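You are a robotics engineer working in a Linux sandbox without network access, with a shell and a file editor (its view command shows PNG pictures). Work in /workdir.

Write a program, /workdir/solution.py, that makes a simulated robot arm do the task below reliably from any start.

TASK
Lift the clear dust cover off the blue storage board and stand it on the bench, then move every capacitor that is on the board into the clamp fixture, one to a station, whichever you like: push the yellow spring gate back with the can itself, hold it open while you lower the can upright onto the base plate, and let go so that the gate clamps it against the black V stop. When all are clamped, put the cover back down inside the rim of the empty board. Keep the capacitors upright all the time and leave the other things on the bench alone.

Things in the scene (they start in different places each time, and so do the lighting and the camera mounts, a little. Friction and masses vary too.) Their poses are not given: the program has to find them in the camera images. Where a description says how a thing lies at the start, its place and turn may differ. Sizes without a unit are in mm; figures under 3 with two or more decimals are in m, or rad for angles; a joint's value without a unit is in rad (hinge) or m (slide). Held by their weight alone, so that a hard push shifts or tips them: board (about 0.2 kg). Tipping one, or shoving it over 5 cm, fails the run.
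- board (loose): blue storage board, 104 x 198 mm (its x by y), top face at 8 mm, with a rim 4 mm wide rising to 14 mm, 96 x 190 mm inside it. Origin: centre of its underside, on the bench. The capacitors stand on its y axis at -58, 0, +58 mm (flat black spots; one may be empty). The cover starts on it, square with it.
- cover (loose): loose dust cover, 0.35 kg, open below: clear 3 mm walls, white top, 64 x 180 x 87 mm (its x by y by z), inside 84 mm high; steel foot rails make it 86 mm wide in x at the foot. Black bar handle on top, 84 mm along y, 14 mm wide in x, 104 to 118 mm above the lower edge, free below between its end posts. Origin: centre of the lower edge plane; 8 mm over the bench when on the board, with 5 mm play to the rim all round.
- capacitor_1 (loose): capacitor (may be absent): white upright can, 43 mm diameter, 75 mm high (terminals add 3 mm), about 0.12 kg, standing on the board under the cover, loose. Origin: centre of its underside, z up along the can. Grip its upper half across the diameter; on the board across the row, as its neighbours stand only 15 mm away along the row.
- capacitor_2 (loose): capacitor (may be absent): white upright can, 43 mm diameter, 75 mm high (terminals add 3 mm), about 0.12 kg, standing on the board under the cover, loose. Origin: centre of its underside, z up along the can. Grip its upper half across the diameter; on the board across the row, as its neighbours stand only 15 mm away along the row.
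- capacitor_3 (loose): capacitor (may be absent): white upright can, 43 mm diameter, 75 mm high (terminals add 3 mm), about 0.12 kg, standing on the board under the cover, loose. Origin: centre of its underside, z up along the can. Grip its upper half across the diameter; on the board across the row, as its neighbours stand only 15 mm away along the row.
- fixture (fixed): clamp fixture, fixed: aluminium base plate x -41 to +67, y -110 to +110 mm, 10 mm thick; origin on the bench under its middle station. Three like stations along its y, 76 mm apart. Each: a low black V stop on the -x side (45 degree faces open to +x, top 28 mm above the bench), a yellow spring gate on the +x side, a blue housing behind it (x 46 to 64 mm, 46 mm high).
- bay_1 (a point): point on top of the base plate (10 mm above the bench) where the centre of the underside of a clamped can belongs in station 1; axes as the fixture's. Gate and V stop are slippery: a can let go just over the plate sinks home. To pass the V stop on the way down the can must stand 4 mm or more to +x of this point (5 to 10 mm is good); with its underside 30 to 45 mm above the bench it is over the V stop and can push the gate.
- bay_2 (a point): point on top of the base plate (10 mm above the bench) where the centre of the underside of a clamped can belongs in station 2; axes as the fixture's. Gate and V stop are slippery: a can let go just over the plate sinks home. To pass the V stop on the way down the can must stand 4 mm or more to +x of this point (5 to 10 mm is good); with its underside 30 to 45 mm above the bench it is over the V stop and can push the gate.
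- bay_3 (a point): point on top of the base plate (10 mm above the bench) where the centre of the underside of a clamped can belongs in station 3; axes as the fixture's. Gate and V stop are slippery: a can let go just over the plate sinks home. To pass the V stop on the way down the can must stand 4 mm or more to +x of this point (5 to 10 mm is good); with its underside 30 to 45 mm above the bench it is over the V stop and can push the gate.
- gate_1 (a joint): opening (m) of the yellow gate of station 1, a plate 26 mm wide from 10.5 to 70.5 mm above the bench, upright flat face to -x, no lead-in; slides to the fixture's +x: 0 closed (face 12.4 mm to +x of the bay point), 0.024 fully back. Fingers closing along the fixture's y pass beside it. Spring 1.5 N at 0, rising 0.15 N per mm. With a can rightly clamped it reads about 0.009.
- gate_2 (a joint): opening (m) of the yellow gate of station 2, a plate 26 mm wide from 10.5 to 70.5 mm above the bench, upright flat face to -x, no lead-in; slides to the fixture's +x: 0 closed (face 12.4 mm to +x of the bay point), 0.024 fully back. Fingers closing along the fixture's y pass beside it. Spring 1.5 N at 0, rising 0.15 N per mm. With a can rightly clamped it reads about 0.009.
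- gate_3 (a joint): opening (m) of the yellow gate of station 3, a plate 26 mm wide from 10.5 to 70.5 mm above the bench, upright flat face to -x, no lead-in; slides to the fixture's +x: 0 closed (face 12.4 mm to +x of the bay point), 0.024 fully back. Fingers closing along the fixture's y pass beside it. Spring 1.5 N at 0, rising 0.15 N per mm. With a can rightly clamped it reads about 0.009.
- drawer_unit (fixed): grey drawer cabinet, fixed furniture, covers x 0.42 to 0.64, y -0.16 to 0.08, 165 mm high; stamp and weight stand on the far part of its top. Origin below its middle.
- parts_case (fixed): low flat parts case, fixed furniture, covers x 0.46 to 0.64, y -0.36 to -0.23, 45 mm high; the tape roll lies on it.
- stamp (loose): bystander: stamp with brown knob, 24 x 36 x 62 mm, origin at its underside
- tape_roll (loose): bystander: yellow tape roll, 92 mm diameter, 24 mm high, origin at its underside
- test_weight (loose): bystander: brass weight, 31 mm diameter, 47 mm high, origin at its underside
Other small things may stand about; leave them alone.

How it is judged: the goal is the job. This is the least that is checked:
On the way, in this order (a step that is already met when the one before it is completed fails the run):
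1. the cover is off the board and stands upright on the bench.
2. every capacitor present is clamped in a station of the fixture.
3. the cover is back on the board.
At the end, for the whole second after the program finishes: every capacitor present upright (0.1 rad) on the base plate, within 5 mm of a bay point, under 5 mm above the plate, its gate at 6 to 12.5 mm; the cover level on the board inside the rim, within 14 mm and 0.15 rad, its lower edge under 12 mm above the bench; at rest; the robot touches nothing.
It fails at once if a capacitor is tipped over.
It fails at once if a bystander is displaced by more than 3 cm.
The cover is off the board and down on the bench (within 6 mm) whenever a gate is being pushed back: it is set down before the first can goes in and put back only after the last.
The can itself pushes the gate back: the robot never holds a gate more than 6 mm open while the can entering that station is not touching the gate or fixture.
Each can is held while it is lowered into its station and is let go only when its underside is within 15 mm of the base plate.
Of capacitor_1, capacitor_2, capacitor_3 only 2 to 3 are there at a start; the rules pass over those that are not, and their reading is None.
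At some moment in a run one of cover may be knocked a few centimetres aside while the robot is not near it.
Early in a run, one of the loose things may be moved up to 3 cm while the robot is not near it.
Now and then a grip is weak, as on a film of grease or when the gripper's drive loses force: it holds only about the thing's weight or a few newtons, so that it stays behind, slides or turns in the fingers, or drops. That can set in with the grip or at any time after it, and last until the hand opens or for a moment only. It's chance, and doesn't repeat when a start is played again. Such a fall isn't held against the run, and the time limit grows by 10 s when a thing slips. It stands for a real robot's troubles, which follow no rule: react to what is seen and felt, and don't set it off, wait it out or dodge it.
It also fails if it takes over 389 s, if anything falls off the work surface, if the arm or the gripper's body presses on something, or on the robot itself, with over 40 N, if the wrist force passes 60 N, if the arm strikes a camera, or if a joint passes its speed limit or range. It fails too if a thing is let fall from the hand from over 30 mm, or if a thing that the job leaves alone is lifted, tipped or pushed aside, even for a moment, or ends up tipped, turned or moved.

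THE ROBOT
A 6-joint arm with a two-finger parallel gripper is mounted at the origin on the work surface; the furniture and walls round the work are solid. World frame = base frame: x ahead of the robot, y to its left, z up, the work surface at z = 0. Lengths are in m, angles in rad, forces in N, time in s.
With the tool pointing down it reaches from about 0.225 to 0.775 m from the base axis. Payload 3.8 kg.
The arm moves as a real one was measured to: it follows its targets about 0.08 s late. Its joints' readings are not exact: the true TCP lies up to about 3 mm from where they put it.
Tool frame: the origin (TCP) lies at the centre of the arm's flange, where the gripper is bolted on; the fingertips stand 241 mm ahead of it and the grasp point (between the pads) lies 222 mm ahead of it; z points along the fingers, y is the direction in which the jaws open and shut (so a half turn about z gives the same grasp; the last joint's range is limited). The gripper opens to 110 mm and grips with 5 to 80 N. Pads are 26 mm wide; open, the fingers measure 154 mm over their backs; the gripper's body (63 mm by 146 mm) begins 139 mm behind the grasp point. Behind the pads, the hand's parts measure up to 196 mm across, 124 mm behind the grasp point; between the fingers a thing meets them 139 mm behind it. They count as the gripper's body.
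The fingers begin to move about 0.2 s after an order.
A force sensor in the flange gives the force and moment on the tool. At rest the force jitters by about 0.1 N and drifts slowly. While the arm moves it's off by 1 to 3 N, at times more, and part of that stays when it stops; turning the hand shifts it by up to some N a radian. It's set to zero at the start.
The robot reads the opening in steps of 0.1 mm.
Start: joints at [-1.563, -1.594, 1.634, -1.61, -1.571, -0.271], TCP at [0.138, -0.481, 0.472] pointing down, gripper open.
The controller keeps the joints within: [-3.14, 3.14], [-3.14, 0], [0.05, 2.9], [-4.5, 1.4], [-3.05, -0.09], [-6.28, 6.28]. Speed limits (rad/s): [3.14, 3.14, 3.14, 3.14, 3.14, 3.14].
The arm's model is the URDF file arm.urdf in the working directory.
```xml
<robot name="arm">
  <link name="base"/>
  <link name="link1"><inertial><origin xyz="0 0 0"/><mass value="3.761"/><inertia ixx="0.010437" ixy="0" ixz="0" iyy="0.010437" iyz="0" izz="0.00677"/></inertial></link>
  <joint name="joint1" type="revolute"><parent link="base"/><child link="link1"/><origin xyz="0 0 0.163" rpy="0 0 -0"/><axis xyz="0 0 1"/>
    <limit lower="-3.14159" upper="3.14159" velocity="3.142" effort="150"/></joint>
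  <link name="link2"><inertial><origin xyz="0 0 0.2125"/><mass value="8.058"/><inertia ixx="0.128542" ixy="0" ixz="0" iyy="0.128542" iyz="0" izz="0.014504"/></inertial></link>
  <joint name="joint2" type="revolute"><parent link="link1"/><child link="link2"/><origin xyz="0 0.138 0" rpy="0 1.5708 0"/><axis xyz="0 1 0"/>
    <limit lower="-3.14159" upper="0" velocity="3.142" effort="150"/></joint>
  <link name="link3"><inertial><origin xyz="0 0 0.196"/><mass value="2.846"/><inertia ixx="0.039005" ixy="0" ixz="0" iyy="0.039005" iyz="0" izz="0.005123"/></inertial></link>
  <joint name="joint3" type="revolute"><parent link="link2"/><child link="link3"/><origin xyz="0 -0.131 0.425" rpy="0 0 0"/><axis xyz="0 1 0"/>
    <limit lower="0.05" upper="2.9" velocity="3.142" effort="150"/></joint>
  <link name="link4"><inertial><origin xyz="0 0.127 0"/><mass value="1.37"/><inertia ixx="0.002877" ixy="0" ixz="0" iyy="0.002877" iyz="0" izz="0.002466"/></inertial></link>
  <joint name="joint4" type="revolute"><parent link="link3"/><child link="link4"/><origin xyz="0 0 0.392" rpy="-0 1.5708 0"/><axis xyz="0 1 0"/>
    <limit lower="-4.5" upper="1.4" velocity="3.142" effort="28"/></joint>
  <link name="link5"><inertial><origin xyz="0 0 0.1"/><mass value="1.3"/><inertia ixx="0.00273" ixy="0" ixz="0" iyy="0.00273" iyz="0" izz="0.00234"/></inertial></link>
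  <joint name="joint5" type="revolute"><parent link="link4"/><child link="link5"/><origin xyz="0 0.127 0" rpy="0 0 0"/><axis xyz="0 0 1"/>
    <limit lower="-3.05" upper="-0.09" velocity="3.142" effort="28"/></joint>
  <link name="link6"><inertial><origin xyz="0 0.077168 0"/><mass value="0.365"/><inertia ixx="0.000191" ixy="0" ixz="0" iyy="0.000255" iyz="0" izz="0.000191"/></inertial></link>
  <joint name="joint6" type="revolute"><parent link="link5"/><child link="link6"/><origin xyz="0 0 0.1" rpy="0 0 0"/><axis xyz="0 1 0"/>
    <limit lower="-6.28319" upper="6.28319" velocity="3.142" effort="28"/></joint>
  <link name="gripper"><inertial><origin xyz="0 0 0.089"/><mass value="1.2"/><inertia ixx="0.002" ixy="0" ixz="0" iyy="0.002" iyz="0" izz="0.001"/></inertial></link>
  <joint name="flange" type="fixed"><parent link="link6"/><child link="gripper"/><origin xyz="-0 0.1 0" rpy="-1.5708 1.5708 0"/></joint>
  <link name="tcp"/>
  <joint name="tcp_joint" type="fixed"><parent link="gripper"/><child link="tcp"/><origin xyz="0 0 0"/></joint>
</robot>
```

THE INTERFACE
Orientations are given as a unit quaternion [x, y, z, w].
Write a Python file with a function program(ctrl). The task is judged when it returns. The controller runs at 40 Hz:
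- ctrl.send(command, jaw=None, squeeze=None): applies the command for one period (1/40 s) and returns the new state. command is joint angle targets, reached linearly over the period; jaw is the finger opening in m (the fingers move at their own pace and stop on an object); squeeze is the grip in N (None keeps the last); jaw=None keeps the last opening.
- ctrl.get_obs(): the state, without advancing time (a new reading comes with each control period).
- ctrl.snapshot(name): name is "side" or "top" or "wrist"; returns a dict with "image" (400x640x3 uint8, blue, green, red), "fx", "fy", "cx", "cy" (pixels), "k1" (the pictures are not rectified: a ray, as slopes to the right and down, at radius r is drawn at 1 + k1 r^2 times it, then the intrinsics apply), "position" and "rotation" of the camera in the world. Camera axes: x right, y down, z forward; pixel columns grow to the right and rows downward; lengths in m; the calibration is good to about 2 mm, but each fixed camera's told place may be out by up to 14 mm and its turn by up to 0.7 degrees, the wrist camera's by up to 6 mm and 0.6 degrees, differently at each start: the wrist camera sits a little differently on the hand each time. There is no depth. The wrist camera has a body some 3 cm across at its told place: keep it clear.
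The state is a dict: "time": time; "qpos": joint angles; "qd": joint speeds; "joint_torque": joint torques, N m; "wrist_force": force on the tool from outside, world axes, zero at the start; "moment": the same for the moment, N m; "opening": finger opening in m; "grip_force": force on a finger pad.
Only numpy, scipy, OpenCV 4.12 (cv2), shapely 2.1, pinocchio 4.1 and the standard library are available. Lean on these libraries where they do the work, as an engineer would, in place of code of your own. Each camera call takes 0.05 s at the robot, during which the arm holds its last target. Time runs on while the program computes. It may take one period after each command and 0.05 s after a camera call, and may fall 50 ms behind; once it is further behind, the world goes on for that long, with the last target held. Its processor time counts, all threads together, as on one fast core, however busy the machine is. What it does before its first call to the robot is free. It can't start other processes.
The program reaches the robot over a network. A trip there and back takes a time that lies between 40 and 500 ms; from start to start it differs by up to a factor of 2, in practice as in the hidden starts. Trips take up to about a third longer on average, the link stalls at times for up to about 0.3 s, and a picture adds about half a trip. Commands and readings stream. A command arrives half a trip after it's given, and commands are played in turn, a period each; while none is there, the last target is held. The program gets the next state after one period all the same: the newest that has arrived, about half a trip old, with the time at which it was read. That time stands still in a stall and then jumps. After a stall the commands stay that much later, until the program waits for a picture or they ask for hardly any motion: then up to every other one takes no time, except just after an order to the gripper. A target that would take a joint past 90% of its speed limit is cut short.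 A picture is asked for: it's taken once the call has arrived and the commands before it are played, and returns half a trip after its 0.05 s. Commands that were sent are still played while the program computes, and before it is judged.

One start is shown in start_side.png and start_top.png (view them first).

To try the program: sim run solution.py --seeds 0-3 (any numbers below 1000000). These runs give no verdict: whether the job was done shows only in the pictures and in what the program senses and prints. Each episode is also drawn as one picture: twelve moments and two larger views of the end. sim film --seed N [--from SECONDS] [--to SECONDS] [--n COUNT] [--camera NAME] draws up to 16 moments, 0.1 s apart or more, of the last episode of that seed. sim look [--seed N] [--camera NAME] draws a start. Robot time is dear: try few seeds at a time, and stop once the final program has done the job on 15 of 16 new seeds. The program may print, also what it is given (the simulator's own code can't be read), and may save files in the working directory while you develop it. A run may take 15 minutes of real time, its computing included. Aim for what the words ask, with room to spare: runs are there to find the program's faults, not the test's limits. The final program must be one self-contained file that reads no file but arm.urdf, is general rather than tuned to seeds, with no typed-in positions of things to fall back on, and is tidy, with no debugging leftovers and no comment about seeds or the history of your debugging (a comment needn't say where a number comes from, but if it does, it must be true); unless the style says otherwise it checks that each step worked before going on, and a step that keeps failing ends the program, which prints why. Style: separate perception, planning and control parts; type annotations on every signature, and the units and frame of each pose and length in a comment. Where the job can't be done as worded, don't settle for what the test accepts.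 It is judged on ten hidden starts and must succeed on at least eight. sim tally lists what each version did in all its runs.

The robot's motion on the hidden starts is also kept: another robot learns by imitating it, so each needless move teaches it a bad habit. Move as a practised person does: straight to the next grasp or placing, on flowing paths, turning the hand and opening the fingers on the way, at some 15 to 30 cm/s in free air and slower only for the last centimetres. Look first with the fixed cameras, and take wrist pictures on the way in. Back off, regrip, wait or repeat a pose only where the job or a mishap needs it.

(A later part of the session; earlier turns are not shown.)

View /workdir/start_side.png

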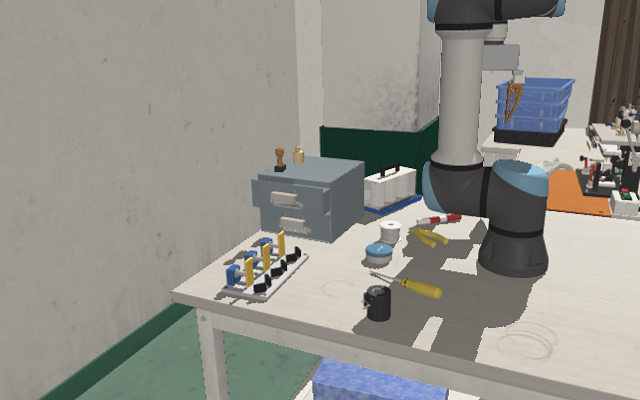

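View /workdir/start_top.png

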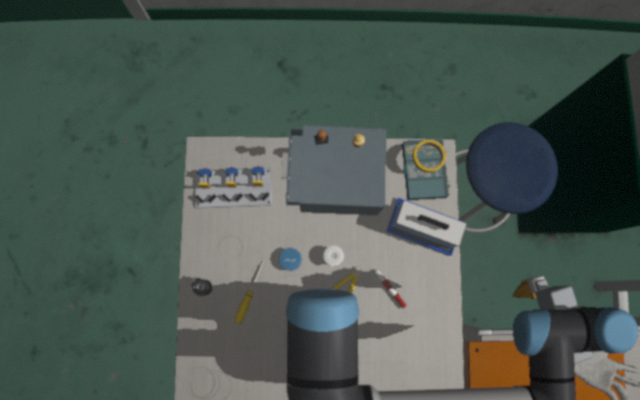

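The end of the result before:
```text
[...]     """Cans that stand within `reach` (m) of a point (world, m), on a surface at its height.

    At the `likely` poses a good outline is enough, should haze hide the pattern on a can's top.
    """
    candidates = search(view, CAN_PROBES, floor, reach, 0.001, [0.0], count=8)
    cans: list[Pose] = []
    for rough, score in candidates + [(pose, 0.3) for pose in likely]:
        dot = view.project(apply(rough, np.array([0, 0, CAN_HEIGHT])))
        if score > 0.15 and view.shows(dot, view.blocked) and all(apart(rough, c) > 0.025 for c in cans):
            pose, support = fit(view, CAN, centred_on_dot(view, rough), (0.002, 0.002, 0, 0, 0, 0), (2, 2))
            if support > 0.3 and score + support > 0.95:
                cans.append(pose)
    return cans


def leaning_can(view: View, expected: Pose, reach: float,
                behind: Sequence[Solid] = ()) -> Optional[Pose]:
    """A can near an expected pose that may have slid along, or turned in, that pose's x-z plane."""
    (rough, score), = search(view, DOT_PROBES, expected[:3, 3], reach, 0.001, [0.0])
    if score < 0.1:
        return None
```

```bash
cd /workdir && cat solution.py | sed -n 520,930p
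```

```bash
cd /workdir && cat solution.py | sed -n 930,1330p
```

View /workdir/pics/film_44_301.png

```text
        return None
    eye = relative(expected, view.camera)[:3, 3]
    top = relative(expected, centred_on_dot(view, rough) @ frame(z=CAN_HEIGHT))[:3, 3]
    in_plane = eye + (top - eye) * np.clip(eye[1] / (eye[1] - top[1]), 0.85, 1.25)

    def trial(centre: Array, pitch: float) -> tuple[Pose, float]:
        start = expected @ frame(*centre, pitch=pitch) @ frame(z=-CAN_HEIGHT)
        pose, support = fit(view, CAN, start, (0.005, 0.002, 0.005, 0, 0.07, 0), (3, 2), behind)
        return pose, support - 0.3 * abs(pitch)

    # Any slide or turn moves the top's dot in the picture; if it has not moved, neither has the can.
    pose, support = fit(view, CAN, expected @ frame(*top[:2]), (0.002, 0.002, 0, 0, 0, 0), (2, 2), behind)
    if support > 0.3 and np.linalg.norm(relative(expected, pose)[:2, 3]) < 0.002:
        return pose
    starts = itertools.product((top, in_plane), (0, -0.15, 0.15, -0.3, 0.3, -0.5, 0.5))
    pose, support = max(itertools.starmap(trial, starts), key=lambda result: result[1])
    return pose if support > 0.4 else None


class BenchMap:
    """Which cells of the bench are bare, judged by their colour, and where its edge runs (world)."""

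    CELL = 0.004   # m

    def __init__(self, top: View, wrist: View) -> None:
        self.xs = np.arange(-0.3, 0.8, self.CELL)   # m, world
        self.ys = np.arange(-0.6, 0.6, self.CELL)
        self.points = plane(self.xs, self.ys, 0.0)
        near, near_seen = self._bare(wrist, 5)
        far, far_seen = self._bare(top, 17)
        far = cv2.erode((far & far_seen).astype(np.uint8), np.ones((5, 5), np.uint8)) > 0
        self.bare = np.where(near_seen, near, far)
        broad = cv2.morphologyEx(self.bare.astype(np.uint8), cv2.MORPH_OPEN, np.ones((13, 13), np.uint8))
        _, labels, stats, _ = cv2.connectedComponentsWithStats(broad)
        large = stats[:, cv2.CC_STAT_AREA] * self.CELL ** 2 > 0.02
        self.edge = shapely.multipoints(self.points[(broad > 0) & large[labels], :2]).convex_hull.boundary

    def _bare(self, view: View, blot: int) -> tuple[Array, Array]:
        """Masks of the cells that look like bench, lit or in shadow, and of those in the picture.

        A dark or light patch narrower than `blot` (cells) is taken for a thing, not for lighting.
        """
        pixels = view.project(self.points)
        seen = view.shows(pixels, view.blocked)
        colours = np.log(sample(cv2.blur(view.image, (2, 2)), pixels) + 8)
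        level = colours.mean(axis=2)
        tint = colours - level[..., None]
        radius = np.linalg.norm(self.points, axis=2)
        typical = seen & (radius > 0.2) & (radius < 0.42) & (np.abs(tint).max(axis=2) < 0.12)
        lit = np.percentile(level[typical], 75)
        tinted = np.linalg.norm(tint - np.median(tint[typical], axis=0), axis=2) > 0.1
        kernel = np.ones((blot, blot), np.uint8)
        spotted = ((cv2.morphologyEx(level, cv2.MORPH_BLACKHAT, kernel) > 0.3)
                   | (cv2.morphologyEx(level, cv2.MORPH_TOPHAT, kernel) > 0.15))
        spotted = cv2.morphologyEx(spotted.astype(np.uint8), cv2.MORPH_OPEN, np.ones((3, 3), np.uint8)) > 0
        bare = ~tinted & ~spotted & (level < lit + 0.17) & (level > lit - 1.0)
        return cv2.medianBlur(bare.astype(np.uint8), 3) > 0, seen

    def clearance(self, keep_out: shapely.Geometry) -> Array:
        """Per cell, the distance (m) to the nearest cell that is not bare or is kept out."""
        free = self.bare & ~shapely.contains_xy(keep_out, self.points[..., 0], self.points[..., 1])
        return self.CELL * cv2.distanceTransform(np.pad(free, 1).astype(np.uint8),
                                                 cv2.DIST_L2, 5)[1:-1, 1:-1]


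# ======================================================================================
# Planning
# ======================================================================================

TRAVEL, APPROACH, FINE, PUSH = 0.27, 0.15, 0.05, 0.028   # m/s
ACCELERATION = 0.7                                       # m/s^2
TURN_LENGTH = 0.17                                       # m of travel that one rad counts as
NEAREST_REACH, FARTHEST_REACH = 0.28, 0.72               # m from the base axis, with a margin


@dataclass(frozen=True)
class Waypoint:
    """A corner of the hand's path."""
    pose: HandPose
    speed: float = TRAVEL    # m/s, on the leg that leads here
    rounding: float = 0.06   # m, how far before and after it the path may curve


def hand_pose(hand: Pose, near_yaw: float) -> HandPose:
    """The HandPose for a pose of the hand, with its yaw within half a turn of `near_yaw` (rad)."""
    _, pitch, yaw = pin.rpy.matrixToRpy(hand[:3, :3])
    return np.r_[hand[:3, 3], near_yaw + wrap(yaw - near_yaw), pitch]


def raised(pose: HandPose, height: float) -> HandPose:
    """The same hand pose, `height` (m) further up."""
    return pose + [0, 0, height, 0, 0]


def at_height(pose: HandPose, z: float) -> HandPose:
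    """The same hand pose with its grasp point at world height z (m)."""
    return raised(pose, z - pose[2])


def settle_onto(start: HandPose, goal: HandPose, aligned_above: float) -> list[Waypoint]:
    """Line up `aligned_above` (m) over a goal, then come straight down, slowly at the end."""
    over = raised(goal, aligned_above)
    path = [Waypoint(over, TRAVEL, 0.015), Waypoint(raised(goal, 0.008), APPROACH, 0.0)]
    if start[2] < over[2]:
        if np.linalg.norm(start[:2] - goal[:2]) < 0.005 and abs(start[3] - goal[3]) < 0.1:
            path = [waypoint for waypoint in path if waypoint.pose[2] < start[2]]
        else:
            path.insert(0, Waypoint(at_height(start, over[2]), APPROACH, 0.008))
    return path + [Waypoint(goal, FINE)]


def route(start: HandPose, goal: HandPose, half_width: float) -> list[Waypoint]:
    """Waypoints after `start` up to `goal`, round the cabinet and the robot's own base.

    `half_width` (m) is how far the fingers or their load stand out from the grasp point.
    """
    front, right, _, left = CABINET.bounds
    lane = front - half_width - 0.02
    stops = [start[:2], goal[:2]]
    if shapely.LineString(stops).intersects(shapely.box(lane, right, 1.0, left)):
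        sides = (right - half_width, left + half_width)
        stops[1:1] = [np.array([lane, np.clip(end[1], *sides)]) for end in stops if end[0] > lane]
    for i in reversed(range(1, len(stops))):
        leg = shapely.LineString(stops[i - 1:i + 1])
        closest = np.array(shapely.shortest_line(leg, shapely.Point(0, 0)).coords[0])
        radius = np.linalg.norm(closest)
        if radius < min(NEAREST_REACH, *np.linalg.norm(stops[i - 1:i + 1], axis=1)) - 0.02:
            stops.insert(i, closest * NEAREST_REACH / radius)
    travelled = np.cumsum(np.linalg.norm(np.diff(stops, axis=0), axis=1) + 1e-9)
    return [Waypoint(np.r_[stop, (start + (goal - start) * done / travelled[-1])[2:]], TRAVEL, 0.08)
            for stop, done in zip(stops[1:], travelled)]


def trajectory(start: HandPose, waypoints: Sequence[Waypoint]) -> Array:
    """Hand poses (n, 5), one per period, from rest to rest along a path with rounded corners."""
    metric = np.array([1, 1, 1, TURN_LENGTH, TURN_LENGTH])
    corners, kept = [start * metric], []
    for waypoint in waypoints:
        if np.linalg.norm(waypoint.pose * metric - corners[-1]) > 0.5 * MM:
            corners.append(waypoint.pose * metric)
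            kept.append(waypoint)
    if not kept:
        return waypoints[-1].pose[None]
    path, limits = [corners[0][None]], [np.zeros(1)]

    def extend(middle: Array, end: Array, speeds: tuple[float, float]) -> None:
        """Add the quadratic Bezier curve from the path's end, drawn towards `middle`."""
        begin = path[-1][-1]
        count = int(np.linalg.norm(end - begin) / (0.5 * MM)) + 2
        share = np.linspace(0, 1, count + 1)[1:, None]
        path.append((1 - share) ** 2 * begin + 2 * share * (1 - share) * middle + share ** 2 * end)
        limits.append(np.where(share[:, 0] < 0.5, *speeds))

    for i, waypoint in enumerate(kept, start=1):
        entry = leave = corner = corners[i]
        if i < len(kept) and waypoint.rounding > 0:
            back, ahead = corners[i - 1] - corner, corners[i + 1] - corner
            entry = corner + back * min(waypoint.rounding / np.linalg.norm(back), 0.49)
            leave = corner + ahead * min(waypoint.rounding / np.linalg.norm(ahead), 0.49)
        extend((path[-1][-1] + entry) / 2, entry, (waypoint.speed, waypoint.speed))
        if leave is not corner:
            extend(corner, leave, (waypoint.speed, kept[i].speed))

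    points, speed = np.vstack(path), np.concatenate(limits)
    steps = np.linalg.norm(np.diff(points, axis=0), axis=1) + 1e-9
    bend = np.linalg.norm(np.diff(np.diff(points, axis=0) / steps[:, None], axis=0), axis=1)
    speed[1:-1] = np.minimum(speed[1:-1], np.sqrt(ACCELERATION * steps[1:] / (bend + 1e-9)))
    speed[-1] = 0.0
    gain = 2 * ACCELERATION * np.r_[0, np.cumsum(steps)]
    speeding_up = np.minimum.accumulate(speed ** 2 - gain) + gain
    slowing_down = np.minimum.accumulate((speed ** 2 + gain)[::-1])[::-1] - gain
    speed = np.sqrt(np.clip(np.minimum(speeding_up, slowing_down), 0, None))
    times = np.r_[0, np.cumsum(2 * steps / (speed[1:] + speed[:-1] + 1e-9))]
    ticks = np.arange(-1, times[-1] / PERIOD + 3) * PERIOD
    poses = np.column_stack([np.interp(ticks, times, column) for column in points.T])
    return uniform_filter1d(poses, 5, axis=0, mode="nearest") / metric


def footprint(pose: Pose, x: tuple[float, float], y: tuple[float, float]) -> shapely.Polygon:
    """World x-y outline of a rectangle with the given bounds (m) in a thing's frame."""
    return shapely.MultiPoint(apply(pose, grid(x, y, [0]) / MM)[:, :2]).convex_hull


def board_area(board: Pose) -> shapely.Polygon:
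    """World x-y outline of the board."""
    return footprint(board, (-0.052, 0.052), (-0.099, 0.099))


def fixture_area(fixture: Pose) -> shapely.Polygon:
    """World x-y outline of the fixture's base plate."""
    return footprint(fixture, (-0.041, 0.067), (-0.11, 0.11))


def reachable(points: Array) -> Array:
    """Which world points (..., 3; m) the hand reaches pointing down, in front of the base."""
    radius = np.linalg.norm(points[..., :2], axis=-1)
    return (radius > NEAREST_REACH) & (radius < FARTHEST_REACH) & (points[..., 0] > -0.1 * radius)


@dataclass(frozen=True)
class Hold:
    """A way to hold a can and put it into a station."""
    grip: Pose       # hand in the can frame
    heading: float   # rad, the hand's yaw in the fixture frame
    squeeze: float   # N
    drop: float      # m, from the can's underside to the base plate when it is let go


# The jaws close along the fixture's y and pass beside the gate.
BESIDE_GATE = Hold(frame(z=0.057), np.pi, 28.0, 0.003)
# The jaws close along the fixture's x on the can's top 18 mm, and the fingertips stay over the gate.
OVER_GATE = Hold(frame(z=0.076), -np.pi / 2, 40.0, 0.007)


def hold_for(station: Pose) -> Hold:
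    """The hold for a station: close to the cabinet the fingers have no room beside the gate."""
    hand = footprint(station, (-0.035, 0.025), (-0.072, 0.072))
    return OVER_GATE if hand.intersects(CABINET) else BESIDE_GATE


def beside_cabinet(pose: HandPose, gap: float) -> HandPose:
    """A hand pose on the cabinet's left, moved out if need be to `gap` (m) from it."""
    return np.r_[pose[0], max(pose[1], CABINET.bounds[3] + gap), pose[2:]]


def parking_place(bench: BenchMap, board: Pose, fixture: Pose) -> Pose:
    """Where to stand the cover: on bare bench near the board, off the cans' way and the edge."""
    front = fixture @ frame(x=-0.08)
    ends = [hand_pose(pose, 0.0) for pose in (board, front)]
    lane = shapely.LineString([ends[0][:2]] + [w.pose[:2] for w in route(*ends, 0.06)])
    room = bench.clearance(shapely.union_all([
        CABINET, PARTS_CASE, board_area(board).buffer(0.04), lane.buffer(0.05),
        footprint(fixture, (-0.13, 0.067), (-0.13, 0.13))]))
    cells = np.argwhere((room > 0.05) & reachable(bench.points))
    spots = bench.points[cells[:, 0], cells[:, 1]]
    from_edge = shapely.distance(bench.edge, shapely.points(spots[:, :2]))
    spot_cost = np.linalg.norm(spots - board[:3, 3], axis=1) - 15 * np.minimum(from_edge, 0.11)
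    sole = grid(np.linspace(-43, 43, 7), np.linspace(-90, 90, 13))
    best_cost, best = np.inf, None
    for turn in np.arange(-np.pi / 2, np.pi / 2, np.pi / 18) if len(cells) else ():
        yaw = yaw_of(board) + turn
        under = cells[:, None] + np.rint(sole @ frame(yaw=yaw)[:2, :2].T / bench.CELL).astype(int)
        under = np.clip(under, 0, np.array(room.shape) - 1)
        margin = room[under[..., 0], under[..., 1]].min(axis=1)
        cost = spot_cost + 0.03 * abs(turn) - 10 * np.minimum(margin, 0.035)
        cost[margin < 0.01] = np.inf
        if cost.min() < best_cost:
            best_cost, best = cost.min(), frame(*spots[cost.argmin(), :2], board[2, 3], yaw)
    if best is None:
        raise JobFailed("there is no bare patch of bench large enough for the cover")
    return best


def roomy_heading(bench: BenchMap, spot: Array, preferred: float) -> float:
    """A hand yaw (rad) near the preferred one with room for the fingers at a spot (world x-y, m)."""
    room = bench.clearance(PARTS_CASE)

    def cost(yaw: float) -> float:
        hand = frame(*spot, 0.0, yaw)
        tips = apply(hand, grid([0], [-45, 45], [0]))
        rows, columns = np.searchsorted(bench.xs, tips[:, 0]), np.searchsorted(bench.ys, tips[:, 1])
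        overlap = footprint(hand, (-0.025, 0.025), (-0.08, 0.08)).intersection(CABINET).area
        return 1e5 * overlap - 100 * min(room[rows, columns].min(), 0.02) + abs(yaw - preferred)

    return min(preferred + np.linspace(-np.pi / 2, np.pi / 2, 13), key=cost)


def resting_place(bench: BenchMap, keep_out: shapely.Geometry, near: Array) -> Array:
    """The bare spot (world x-y, m) closest to `near` where a can may be stood and gripped anew."""
    room = bench.clearance(shapely.union_all([CABINET, PARTS_CASE, keep_out]))
    spots = bench.points[(room > 0.04) & reachable(bench.points)][:, :2]
    if not len(spots):
        raise JobFailed("there is no bare spot on the bench to stand a slipping can on")
    return spots[np.linalg.norm(spots - near[:2], axis=1).argmin()]


# ======================================================================================
# Control
# ======================================================================================

Watch = Callable[[State], None]   # sees every new state and raises Mishap to stop the motion


class Kinematics:
    """Joint angles to hand poses and back."""

    HAND = frame(z=GRASP_DEPTH) @ np.diag([1.0, -1.0, -1.0, 1.0])   # hand in the flange frame

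    def __init__(self) -> None:
        self.model = pin.buildModelFromUrdf("arm.urdf")
        self.data = self.model.createData()
        self.tcp = self.model.getFrameId("tcp")

    def hand(self, joints: Array) -> Pose:
        """Pose of the hand for joint angles (rad)."""
        pin.framesForwardKinematics(self.model, self.data, np.asarray(joints, float))
        return self.data.oMf[self.tcp].homogeneous @ self.HAND

    def joints(self, pose: HandPose, nearby: Array) -> Array:
        """Joint angles (rad) for a hand pose, on the branch of `nearby`."""
        goal = pin.SE3(frame(*pose) @ np.linalg.inv(self.HAND))
        joints = nearby.copy()
        for _ in range(20):
            pin.framesForwardKinematics(self.model, self.data, joints)
            error = pin.log6(self.data.oMf[self.tcp].actInv(goal)).vector
            if np.abs(error).max() < 1e-6:
                return joints
            jacobian = pin.computeFrameJacobian(self.model, self.data, joints, self.tcp)
            joints += np.linalg.solve(jacobian, error)
        raise JobFailed(f"the hand cannot reach {np.round(pose, 3)}")


class Arm:
    """Streams hand motions and gripper orders, and takes pictures."""

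    FORCE_LIMIT = 20.0   # N, more than the job ever needs, sensor error included

    def __init__(self, ctrl: Any) -> None:
        self.kinematics = Kinematics()
        self.wrist_camera = WristCamera()
        self.ctrl = ctrl
        self.state: State = ctrl.get_obs()
        self.joints = np.array(self.state["qpos"])                         # rad, last sent
        self.pose = hand_pose(self.kinematics.hand(self.joints), np.pi / 2)   # last sent
        self.squeeze = 0.0                                                 # N, last ordered

    def hand(self) -> Pose:
        """Pose of the hand by the newest reading."""
        return self.kinematics.hand(self.state["qpos"])

    def _send(self, pose: HandPose, jaw: Optional[float] = None,
              squeeze: Optional[float] = None) -> None:
        self.pose, self.joints = pose, self.kinematics.joints(pose, self.joints)
        self.state = self.ctrl.send(self.joints, jaw, squeeze)

    def move(self, waypoints: Sequence[Waypoint], watches: Sequence[Watch] = (),
             jaw: Optional[float] = None, jaw_above: float = -np.inf) -> None:
        """Run along the waypoints, or brake on the path at a mishap and pass it on.

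        The fingers go to `jaw` (m) once the grasp point is over world height `jaw_above` (m).
        """
        poses = trajectory(self.pose, waypoints)
        resting = np.linalg.norm(self.state["wrist_force"])
        for tick, pose in enumerate(poses):
            if jaw is not None and pose[2] > jaw_above:
                self._send(pose, jaw)
                jaw = None
            else:
                self._send(pose)
            try:
                if np.linalg.norm(self.state["wrist_force"]) > max(self.FORCE_LIMIT, resting + 10):
                    raise Mishap("the hand met something hard")
                for watch in watches:
                    watch(self.state)
            except Mishap:
                for later in tick + np.cumsum(np.linspace(1, 0, 8)[1:]):
                    self._send(np.array([np.interp(later, np.arange(len(poses)), c) for c in poses.T]))
                raise

    def wait(self, duration: float) -> None:
        """Stay at the last target for a time (s)."""
        for _ in range(round(duration / PERIOD)):
            self._send(self.pose)

    def grip(self, width: float, squeeze: float) -> None:
        """Close with a force (N) on a thing of the given width (m), and check that it is held."""
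        self.squeeze = squeeze
        self._send(self.pose, 0.0, squeeze)
        for _ in range(round(1.8 / PERIOD)):
            self._send(self.pose)
            if self.holds(width) and self.state["grip_force"] > 0.8 * squeeze:
                return
        raise Mishap(f"the fingers closed to {self.state['opening'] / MM:.0f} mm "
                     f"with {self.state['grip_force']:.0f} N")

    def holds(self, width: float) -> bool:
        """Whether the fingers stand on a thing of the given width (m); the pads give a little."""
        return -0.007 < self.state["opening"] - width < 0.003

    def release(self, jaw: float) -> None:
        """Open the fingers to `jaw` (m), giving them the time they need."""
        self._send(self.pose, jaw)
        self.wait(0.4)

    def wrist_view(self) -> View:
        """A picture from the wrist once the arm has caught up with its targets."""
        self.wait(0.25 if self.wrist_camera.true_mount is None else 0.05)
        shot = self.ctrl.snapshot("wrist")
        self.state = self.ctrl.get_obs()
        return self.wrist_camera.view(shot, self.hand(), self.state["opening"])

    def top_view(self) -> View:
        """A picture from the camera over the bench."""
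        return View(self.ctrl.snapshot("top"))


def persistent(fault: Callable[[State], bool], message: str, readings: int = 3) -> Watch:
    """A watch that objects once a fault shows in several fresh readings in a row."""
    times: set[float] = set()

    def watch(state: State) -> None:
        if not fault(state):
            times.clear()
            return
        times.add(state["time"])
        if len(times) >= readings:
            raise Mishap(message)

    return watch
```

```text

# ======================================================================================
# The job
# ======================================================================================

TRIES = 8
HANDLE_WIDTH = 0.014                         # m
COVER_SQUEEZE = 30.0                         # N
JAW_LOOK, JAW_HANDLE, JAW_CAN, JAW_STATION = 0.095, 0.05, 0.064, 0.054   # m, finger openings
COVER_GRIP = frame(z=0.110, yaw=np.pi / 2)   # hand in the cover frame
LOOK_COVER, LOOK_BOARD = 0.21, 0.16          # m, world height of the grasp point for pictures
CARRY_CAN = 0.108                            # m, world height of a carried can's underside
SET_DOWN_GAP = 0.002                         # m, left under a thing when the fingers open
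SLIP_DOUBT = 0.0025                          # m, more gap for a thing that may have slid in them


@dataclass
class Job:
    """The steps of the job, and what is known of the scene (all poses in the world frame)."""
    arm: Arm
    board: Pose
    fixture: Pose
    cover: Pose = field(init=False)
    bench: BenchMap = field(init=False)
    waiting: list[Pose] = field(default_factory=list)   # cans still on the board
    filled: list[float] = field(default_factory=list)   # m, fixture y of the stations with a can
    hold: Hold = BESIDE_GATE                            # for the can being moved
    way_out: list[Waypoint] = field(default_factory=list)   # takes the open hand clear again

    def run(self, top: View) -> None:
        """Do the whole job, given the top camera's picture of the start."""
        self.cover = self.board @ frame(z=BOARD_TOP)
        view = self.look_at_cover(reach=0.06, jaw=None)
        self.board = levelled(self.cover) @ frame(z=-BOARD_TOP)
        self.bench = BenchMap(top, view)
        parking = parking_place(self.bench, self.board, self.fixture)
        self.retry("taking the cover off", lambda: self.uncover(parking), self.recover_cover)
        self.look_at_board()
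        while self.waiting:
            self.transfer_can()
            if self.waiting:
                self.look_at_board()
        self.look_at_cover(reach=0.09)
        self.retry("putting the cover back", self.replace_cover, self.recover_cover)
        print(f"Done: {len(self.filled)} capacitors are clamped and the cover is back.")

    @staticmethod
    def retry(name: str, step: Callable[[], None], recover: Callable[[], None]) -> None:
        """Run a step until it works, recovering after each mishap."""
        for attempt in range(TRIES):
            try:
                if attempt:
                    recover()
                step()
                return
            except Mishap as mishap:
                print(f"{name}: {mishap}")
        raise JobFailed(f"{name} failed {TRIES} times")

    # ---- moves shared by the steps ----

    def hand_at(self, hand: Pose) -> HandPose:
        """A pose of the hand as a target, turned the way that is shorter for the last joint."""
        x, y, _, yaw, _ = self.arm.pose
        return hand_pose(hand, yaw + wrap(np.arctan2(hand[1, 3], hand[0, 3]) - np.arctan2(y, x)))

    def travel(self, goal: HandPose, jaw: Optional[float]) -> None:
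        """Take the empty hand to a goal, setting the fingers (m) once it is clear of its last place."""
        start = self.way_out[-1].pose if self.way_out else self.arm.pose
        clear = self.way_out[0].pose[2] - 0.015 if self.way_out else -np.inf
        path, self.way_out = self.way_out + route(start, goal, 0.06), []
        self.arm.move(path, jaw=jaw, jaw_above=min(clear, goal[2] - MM))

    def still_held(self, width: float) -> Watch:
        """A watch for the loss of a thing of the given width (m)."""
        return persistent(lambda _: not self.arm.holds(width), "it slipped out of the fingers", 2)

    def firmly_held(self, matters: Callable[[], bool] = lambda: True) -> Watch:
        """A watch for the fingers pressing clearly less than ordered, for as long as that matters."""
        return persistent(lambda state: state["grip_force"] < 0.75 * self.arm.squeeze and matters(),
                          "the grip lost its force", 6)

    # ---- the cover ----

    def look_at_cover(self, reach: float, jaw: Optional[float] = JAW_LOOK) -> View:
        """Go over the cover and measure it; it may lie up to `reach` (m) from where it was."""
        guess = levelled(self.cover)
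        for height in LOOK_COVER + np.array([0.0, 0.06, 0.12]):
            self.travel(at_height(self.hand_at(guess @ COVER_GRIP), height), jaw)
            view = self.arm.wrist_view()
            cover = find_cover(view, guess, reach)
            if cover is not None:
                self.cover = cover
                return view
            yaws = yaw_of(guess) + np.arange(-np.pi / 2, np.pi / 2, 0.09)
            (handle, score), = search(view, COVER_PROBES, guess[:3, 3], 0.2, 0.003, yaws)
            if score > 0.5 and np.linalg.norm(handle[:2, 3]) > 0.225:
                guess = handle
            jaw = JAW_LOOK
        raise JobFailed("the cover is not to be found standing near where it was")

    def carry_cover(self, place: Pose, lift: float) -> None:
        """Take the cover up to world height `lift` (m, its lower edge), stand it at a place, let go."""
        cover = self.cover
        if tilt_of(cover) < 0.05:
            cover = frame(*cover[:2, 3], max(cover[2, 3], self.board[2, 3]), yaw_of(cover))
        grasp = self.hand_at(cover @ COVER_GRIP)
        self.arm.move(settle_onto(self.arm.pose, grasp, 0.04), jaw=JAW_HANDLE)
        self.arm.grip(HANDLE_WIDTH, COVER_SQUEEZE)
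        top = at_height(grasp, lift + COVER_GRIP[2, 3])
        hover = raised(self.hand_at(place @ COVER_GRIP), 0.045)
        # Once the cover is under way, the nearest safe place for it is the one it is going to.
        rising = self.firmly_held(lambda: np.allclose(self.arm.pose[:2], grasp[:2], atol=0.1 * MM))
        self.arm.move([Waypoint(top, TRAVEL, 0.03), *route(top, at_height(hover, top[2]), 0.1),
                       Waypoint(hover)], [self.still_held(HANDLE_WIDTH), rising])
        held = cover_in_hand(self.arm.wrist_view(), np.linalg.inv(COVER_GRIP))
        if held is None or not self.arm.holds(HANDLE_WIDTH):
            raise Mishap("the cover is not seen in the hand")
        held[2, 3] = min(held[2, 3], -COVER_GRIP[2, 3])   # It can only have slid down.
        goal = self.hand_at(place @ frame(z=SET_DOWN_GAP) @ np.linalg.inv(held))
        self.arm.move(settle_onto(self.arm.pose, goal, 0.018), [self.firmly_held()])
        self.arm.release(JAW_HANDLE)
        self.cover = place

    def cover_is_parked(self, parking: Pose) -> bool:
        """Whether the cover, as last measured, stands flat on the bench at its parking place."""
        offset = relative(parking, self.cover)
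        return np.abs(offset[:2, 3]).max() < 0.03 and offset[2, 3] < 0.005 and tilt_of(offset) < 0.05

    def cover_is_seated(self) -> bool:
        """Whether the cover, as last measured, stands flat on the board inside the rim."""
        offset = relative(self.board @ frame(z=BOARD_TOP), self.cover)
        return np.abs(offset[:2, 3]).max() < 0.0065 and offset[2, 3] < 0.0025 and tilt_of(offset) < 0.025

    def uncover(self, parking: Pose) -> None:
        """Lift the cover over the cans and stand it on the bench."""
        if not self.cover_is_parked(parking):
            self.carry_cover(parking, lift=BOARD_TOP + CAN_HEIGHT + 0.055)
            cover = find_cover(self.arm.wrist_view(), parking, 0.03)
            if cover is None:
                raise Mishap("the cover is not seen where it was put")
            self.cover = cover
            if not self.cover_is_parked(parking):
                raise Mishap("the cover does not stand flat on the bench")
        self.way_out = [Waypoint(at_height(self.arm.pose, max(self.arm.pose[2], 0.19)), TRAVEL, 0.035)]

    def replace_cover(self) -> None:
        """Stand the cover inside the board's rim, back off and check it from above."""
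        if not self.cover_is_seated():
            self.carry_cover(self.board @ frame(z=BOARD_TOP), lift=0.09)
        self.measure_board_under_cover(self.look_at_cover(reach=0.03, jaw=None))
        if not self.cover_is_seated():
            raise Mishap("the cover is not seated inside the rim")

    def measure_board_under_cover(self, view: View) -> None:
        """Update the board's pose, if the cover is near it and enough of it shows."""
        if apart(self.cover, self.board) < 0.15:
            board = find_board(view, self.board, placed(self.cover, COVER_BULK))
            self.board = self.board if board is None else board

    def recover_cover(self) -> None:
        """Put the cover down if it is still held, open the hand and find the cover again."""
        x, y, _, yaw, _ = self.arm.pose
        floor = self.board[2, 3] + BOARD_TOP * board_area(self.board).contains(shapely.Point(x, y))
        self.cover = frame(x, y, floor, yaw - np.pi / 2)
        if self.arm.holds(HANDLE_WIDTH):
            view = self.arm.wrist_view()
            held, speed = cover_in_hand(view, np.linalg.inv(COVER_GRIP)), 2 * FINE
            if held is None:   # It may have slid down, so go slowly enough to feel it land.
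                held, speed = np.linalg.inv(COVER_GRIP), FINE / 5
            if self.arm.holds(HANDLE_WIDTH):
                gap = (view.hand @ held)[2, 3] - floor - SET_DOWN_GAP - SLIP_DOUBT
                with suppress(Mishap):
                    self.arm.move([Waypoint(raised(self.arm.pose, -max(gap, 0.0)), speed)])
        self.arm.release(JAW_LOOK if self.arm.pose[2] > LOOK_BOARD else JAW_HANDLE)
        view = self.arm.wrist_view()
        cover = find_cover(view, self.cover, 0.15)
        if cover is None:
            view = self.look_at_cover(reach=0.15)
        else:
            self.cover = cover
        if self.arm.pose[2] > LOOK_BOARD:
            self.measure_board_under_cover(view)

    # ---- the cans ----

    def slots(self) -> list[Pose]:
        """The places on the board where cans may stand."""
        return [self.board @ frame(y=y, z=BOARD_TOP) for y in SLOTS]

    def across_row(self, can: Pose) -> Pose:
        """A can on the board, turned so that its grip closes across the row."""
        return frame(*can[:3, 3], yaw_of(self.board) + np.pi / 2)

    def look_at_board(self) -> None:
        """Go over the next can, or the board's middle at first, and measure the board and its cans."""
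        expected = len(self.waiting)
        over = self.waiting[0] if expected else self.board
        goal = at_height(self.hand_at(self.across_row(over)), LOOK_BOARD)
        for _ in range(3):
            self.travel(goal, JAW_CAN)
            view = self.arm.wrist_view()
            board = find_board(view, self.board, [placed(slot, [CAN_BODY])[0] for slot in self.slots()])
            if board is not None:
                self.board = board
                cans = [can for can in standing_cans(view, self.slots()[1][:3, 3], 0.1, self.slots())
                        if board_area(board).contains(shapely.Point(can[:2, 3]))]
                if len(cans) >= max(expected, 2 - len(self.filled)):
                    self.waiting = sorted(cans, key=lambda can: apart(can, over))
                    return
            goal = at_height(self.hand_at(self.across_row(self.board @ frame(y=0.02))), goal[2] + 0.03)
        raise JobFailed("the board and the cans that should stand on it are not to be seen")

    def station(self, y: float) -> Pose:
        """The fixture's frame, moved along its y (m) to a station."""
        return self.fixture @ frame(y=y)

    def can_at(self, x: float, y: float, z: float) -> Pose:
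        """An upright can at x, y, z (m) in the fixture frame, turned as the hand holds it there."""
        return self.fixture @ frame(x, y, z, self.hold.heading)

    def before_station(self, y: float) -> HandPose:
        """Where the hand joins and leaves the way to the station at fixture y (m)."""
        return beside_cabinet(self.hand_at(self.can_at(-0.09, y, 0.102) @ self.hold.grip), 0.07)

    def transfer_can(self) -> None:
        """Move the nearest waiting can to the free station that is farthest from the board."""
        free = [y for y in STATIONS if y not in self.filled]
        if not free:
            raise JobFailed("there are more cans than stations")
        y = max(free, key=lambda y: apart(self.station(y), self.board))
        self.hold = hold_for(self.station(y))
        can: Optional[Pose] = self.across_row(self.waiting.pop(0))

        def step() -> None:
            if can is not None:
                self.insert(y, self.fetch(can, y))

        def recover() -> None:
            nonlocal can
            can = self.recover_can(can, y)

        self.retry("clamping a can", step, recover)
        self.filled.append(y)
        front = self.before_station(y)
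        self.way_out = [Waypoint(at_height(self.arm.pose, front[2] - 0.01), TRAVEL, 0.03),
                        Waypoint(front)]

    def fetch(self, can: Pose, y: float) -> Pose:
        """Bring a can before the station at fixture y (m); returns its pose in the hand frame."""
        grip = self.hold.grip
        grasp = self.hand_at(can @ grip)
        self.arm.move(settle_onto(self.arm.pose, grasp, CAN_HEIGHT - grip[2, 3] + 0.037))
        self.arm.grip(2 * CAN_RADIUS, self.hold.squeeze)
        top = at_height(grasp, CARRY_CAN + grip[2, 3])
        hover = beside_cabinet(self.hand_at(self.can_at(-0.045, y, 0.085) @ grip), 0.045)
        path = [Waypoint(top, TRAVEL, 0.025)]
        if np.linalg.norm(hover[:2] - top[:2]) > 0.15 or top[1] < CABINET.bounds[3] + 0.045:
            path += route(top, self.before_station(y), 0.04)
        self.arm.move(path + [Waypoint(hover)], [self.still_held(2 * CAN_RADIUS), self.firmly_held()])
        view = self.arm.wrist_view()
        held = self.can_in_hand(view)
        behind = placed(view.hand @ held, [CAN_BODY])
        fixture = find_fixture(view, self.fixture, self.filled, behind)
        if fixture is None:
            raise JobFailed("the fixture is not to be seen where the top camera showed it")
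        self.fixture = fixture
        slid = abs((held @ grip)[2, 3])
        if slid > 0.006 or tilt_of(held) > 0.08:
            raise Mishap("the can has slid or turned in the fingers")
        return frame(*held[:2, 3], -grip[2, 3] - slid - min(slid, SLIP_DOUBT))

    def can_in_hand(self, view: View, behind: Sequence[Solid] = ()) -> Pose:
        """The held can's pose in the hand frame."""
        can = leaning_can(view, view.hand @ np.linalg.inv(self.hold.grip), 0.03, behind)
        if can is None or not self.arm.holds(2 * CAN_RADIUS):
            raise Mishap("the can is not seen in the hand")
        return relative(view.hand, can)

    def insert(self, y: float, held: Pose) -> None:
        """Push the gate back with the can (`held`: in the hand frame), lower it and let go."""
        station = self.station(y)
        resting = np.array(self.arm.state["moment"])

        def gate_missed(state: State) -> bool:
            """Whether the gate's spring is felt far less than the hand's travel calls for."""
            opening = relative(station, self.arm.hand() @ held)[0, 3] + CAN_RADIUS - GATE_FACE
            felt = (state["moment"] - resting) @ station[:3, 1] / (GRASP_DEPTH - held[2, 3])
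            return opening > 0.004 and felt < 0.55 * (GATE_PRELOAD + GATE_RATE * opening)

        def leg(x: float, z: float, speed: float, rounding: float) -> Waypoint:
            """A waypoint that has the can's underside at x, z (m) in the fixture frame."""
            return Waypoint(self.hand_at(self.can_at(x, y, z) @ np.linalg.inv(held)), speed, rounding)

        # Down in front of the gate, push it back, down past the V stop, and ease back towards that.
        path = [leg(-0.017, 0.037, APPROACH, 0.008), leg(0.0075, 0.037, PUSH, 0.004),
                leg(0.0075, 0.023, FINE, 0.003), leg(0.003, PLATE_TOP + self.hold.drop, FINE, 0.0)]
        try:
            self.arm.move(path, [self.still_held(2 * CAN_RADIUS), self.firmly_held(),
                                 persistent(gate_missed, "the can gives way instead of the gate")])
        except Mishap as mishap:
            print(f"clamping a can: {mishap}; looking whether it is down all the same")
        view = self.arm.wrist_view()
        gate = placed(station @ frame(x=gate_opening(view, station) or 0.012), GATE)
        lowered = relative(station, view.hand @ self.can_in_hand(view, gate))
        if lowered[2, 3] > PLATE_TOP + 0.012 or lowered[0, 3] < -0.005 or tilt_of(lowered) > 0.15:
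            raise Mishap("the can has not gone down into its station")
        self.arm.release(JAW_STATION)
        if not self.is_clamped(self.arm.wrist_view(), y):
            raise Mishap("the can is not clamped")

    def is_clamped(self, view: View, y: float) -> bool:
        """Whether a can stands at the bay point at fixture y (m), and the gate, if seen, agrees."""
        bay = self.can_at(0.0, y, PLATE_TOP)
        at_bay = any(apart(can, bay) < 0.0045 for can in standing_cans(view, bay[:3, 3], 0.01, [bay]))
        opening = gate_opening(view, self.station(y), placed(bay, [CAN_BODY]))
        return at_bay and (opening is None or 0.0065 < opening < 0.012)

    def recover_can(self, origin: Pose, y: float) -> Optional[Pose]:
        """Free the hand and find the can that came from `origin` and was meant for station y (m).

        Returns the can's pose, turned for the next grip, or None if it has ended up clamped.
        """
        if self.arm.holds(2 * CAN_RADIUS):
            self.stand_can_down(origin, y)
        self.arm.release(JAW_STATION)
        for height in (None, LOOK_BOARD + 0.04, LOOK_BOARD + 0.12):
            if height is not None:
                self.travel(np.r_[self.arm.pose[:2], height, self.arm.pose[3], 0.0], None)
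            view = self.arm.wrist_view()
            if self.is_clamped(view, y):
                return None
            can = self.stray_can(view, y)
            if can is not None:
                return can
        raise JobFailed("the can that slipped is not to be found standing")

    def stray_can(self, view: View, y: float) -> Optional[Pose]:
        """The can near the hand that is neither waiting nor clamped, turned for a grip."""
        others = self.waiting + [self.station(filled) for filled in self.filled]
        board, plate = board_area(self.board), fixture_area(self.fixture)

        def strays(height: float) -> list[Pose]:
            """Such cans that stand on a surface at a world height (m)."""
            return [can for can in standing_cans(view, np.r_[self.arm.pose[:2], height], 0.2)
                    if all(apart(can, other) > 0.025 for other in others)]

        for can in strays(self.board[2, 3] + BOARD_TOP):
            if board.contains(shapely.Point(can[:2, 3])):
                return self.across_row(can)
        for can in strays(self.board[2, 3]):
            if shapely.Point(can[:2, 3]).distance(board | plate) > 0.005:
                return frame(*can[:3, 3], roomy_heading(self.bench, can[:2, 3], self.arm.pose[3]))
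        return leaning_can(view, self.can_at(-0.015, y, PLATE_TOP + 0.009), 0.035)

    def stand_can_down(self, origin: Pose, y: float) -> None:
        """Lower the held can upright onto where it came from, if it is still over that, or the bench."""
        place, grip = levelled(origin), self.hold.grip
        at_fixture = fixture_area(self.fixture).distance(shapely.Point(self.arm.pose[:2])) < 0.01
        if at_fixture or np.linalg.norm(self.arm.pose[:2] - origin[:2, 3]) > 0.005:
            start, path = self.arm.pose, []
            if at_fixture:
                clear = at_height(start, max(start[2], 0.043 + grip[2, 3]))
                start = beside_cabinet(self.hand_at(self.can_at(-0.05, y, 0.07) @ grip), 0.045)
                start[2] = max(start[2], clear[2])
                path = [Waypoint(clear, FINE, 0.004), Waypoint(start, 2 * FINE, 0.02)]
            keep_out = shapely.union_all([board_area(self.board), board_area(self.cover).buffer(0.03),
                                          fixture_area(self.fixture)])
            spot = resting_place(self.bench, keep_out, start)
            place = frame(*spot, self.board[2, 3], roomy_heading(self.bench, spot, start[3]))
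            over = self.hand_at(place @ frame(z=0.04) @ grip)
            if not at_fixture:
                path = [Waypoint(at_height(start, CARRY_CAN + grip[2, 3]), TRAVEL, 0.02)]
                start = path[0].pose
            path += [Waypoint(at_height(over, start[2]), TRAVEL, 0.025), Waypoint(over)]
            self.arm.move(path, [self.still_held(2 * CAN_RADIUS)])
        view = self.arm.wrist_view()
        held = self.can_in_hand(view)
        place = place @ frame(z=SET_DOWN_GAP + SLIP_DOUBT)
        if (view.hand @ held)[2, 3] > place[2, 3] + MM or tilt_of(view.hand @ held) > 0.1:
            goal = self.hand_at(place @ np.linalg.inv(held))
            self.arm.move(settle_onto(self.arm.pose, goal, min(0.02, self.arm.pose[2] - goal[2])))


def program(ctrl: Any) -> None:
    """Entry point: do the job, or stop and say why it cannot be done."""
    arm = Arm(ctrl)
    try:
        top = arm.top_view()
        Job(arm, *survey(top)).run(top)
    except (JobFailed, Mishap) as reason:
        print(f"Stopped: {reason}.")
```

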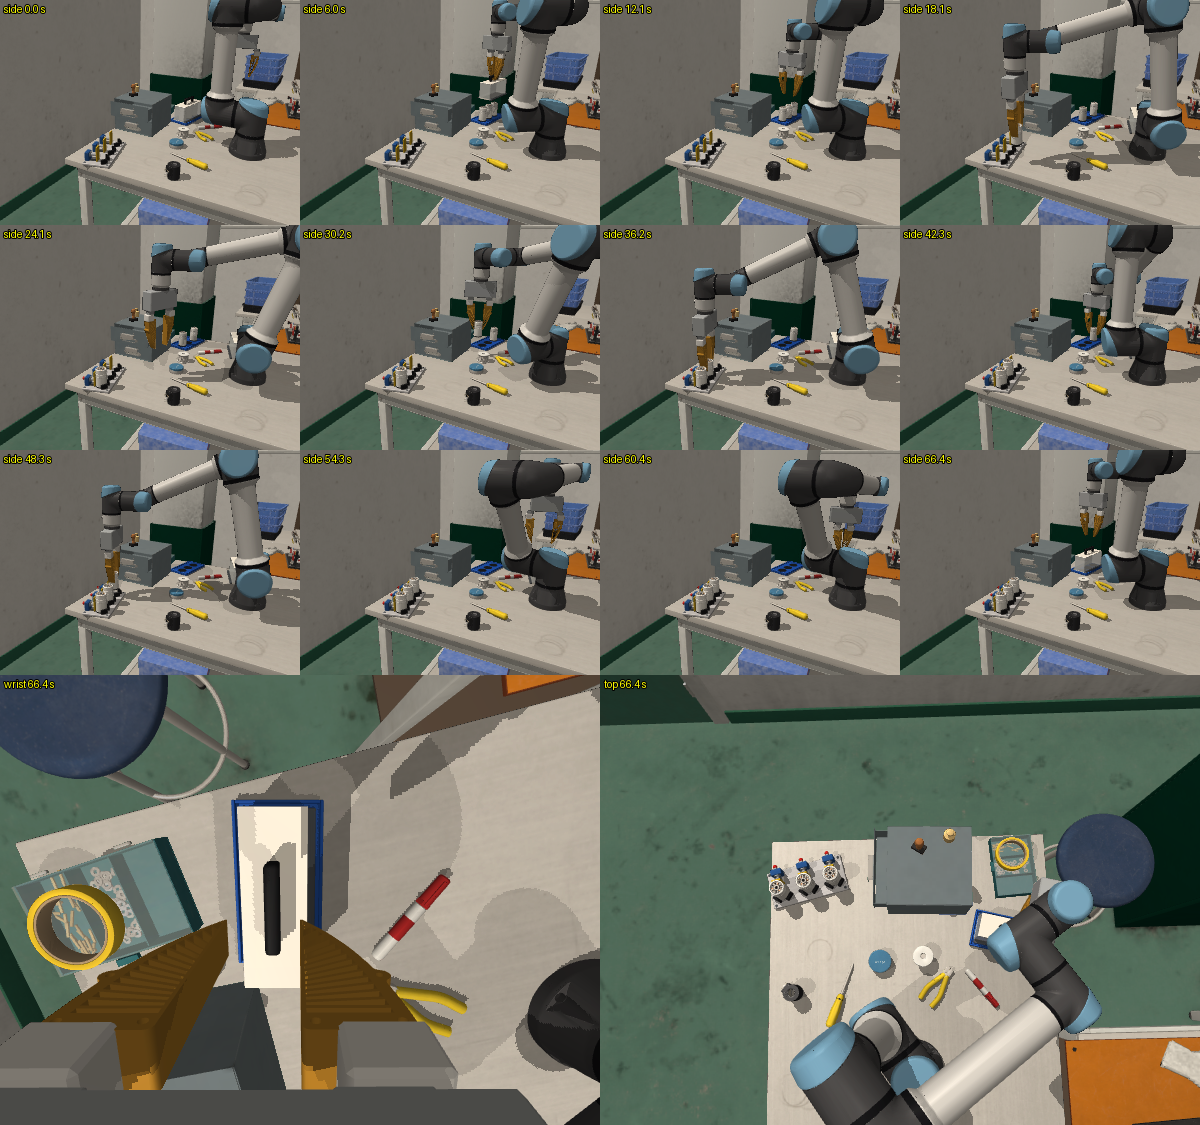

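```bash
cd /workdir && python3 - <<'E'
import ast,re,collections
s=open('solution.py').read(); t=ast.parse(s)
names=collections.Counter(re.findall(r'[A-Za-z_]\w*',s))
for n in ast.walk(t):
    if isinstance(n,(ast.FunctionDef,ast.ClassDef)):
        if names[n.name]<2: print('unused',n.name)
    if isinstance(n,ast.FunctionDef):
        if n.returns is None or any(a.annotation is None and a.arg!='self' for a in n.args.args): print('unannot',n.name)
    if isinstance(n,ast.Name) and isinstance(n.ctx,ast.Store) and names[n.id]<2: print('unused var',n.id)
    if isinstance(n,(ast.Import,ast.ImportFrom)):
        for a in n.names:
            k=(a.asname or a.name)
            if names[k]<2: print('unused import',k)
print(max(map(len,s.splitlines())))
E
sim run solution.py --seeds 400-403 2>&1 | tail -60
```

```text
unused import annotations
unused program
107
seed 400: ran (48.48 s, 0.65 s of it while the program computed)
  peaks (forces smoothed over 0.04 s; joint_speed as a share of its limit): {'wrist_N': 5.17, 'joint_speed': 0.44}
  printed:
    Done: 2 capacitors are clamped and the cover is back.
seed 401: ran (63.02 s, 0.74 s of it while the program computed)
  peaks (forces smoothed over 0.04 s; joint_speed as a share of its limit): {'wrist_N': 4.61, 'joint_speed': 0.55}
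  printed:
    Done: 3 capacitors are clamped and the cover is back.
seed 402: ran (50.91 s, 0.72 s of it while the program computed)
  peaks (forces smoothed over 0.04 s; joint_speed as a share of its limit): {'wrist_N': 5.4, 'joint_speed': 0.39}
  printed:
    Done: 2 capacitors are clamped and the cover is back.
seed 403: ran (48.61 s, 0.7 s of it while the program computed)
  peaks (forces smoothed over 0.04 s; joint_speed as a share of its limit): {'wrist_N': 5.58, 'joint_speed': 0.43}
  printed:
    Done: 2 capacitors are clamped and the cover is back.
seed 400 drawn, picture: /workdir/pics/film_48_400.png
seed 401 drawn, picture: /workdir/pics/film_48_401.png
seed 402 drawn, picture: /workdir/pics/film_48_402.png
seed 403 drawn, picture: /workdir/pics/film_48_403.png
4 run
```

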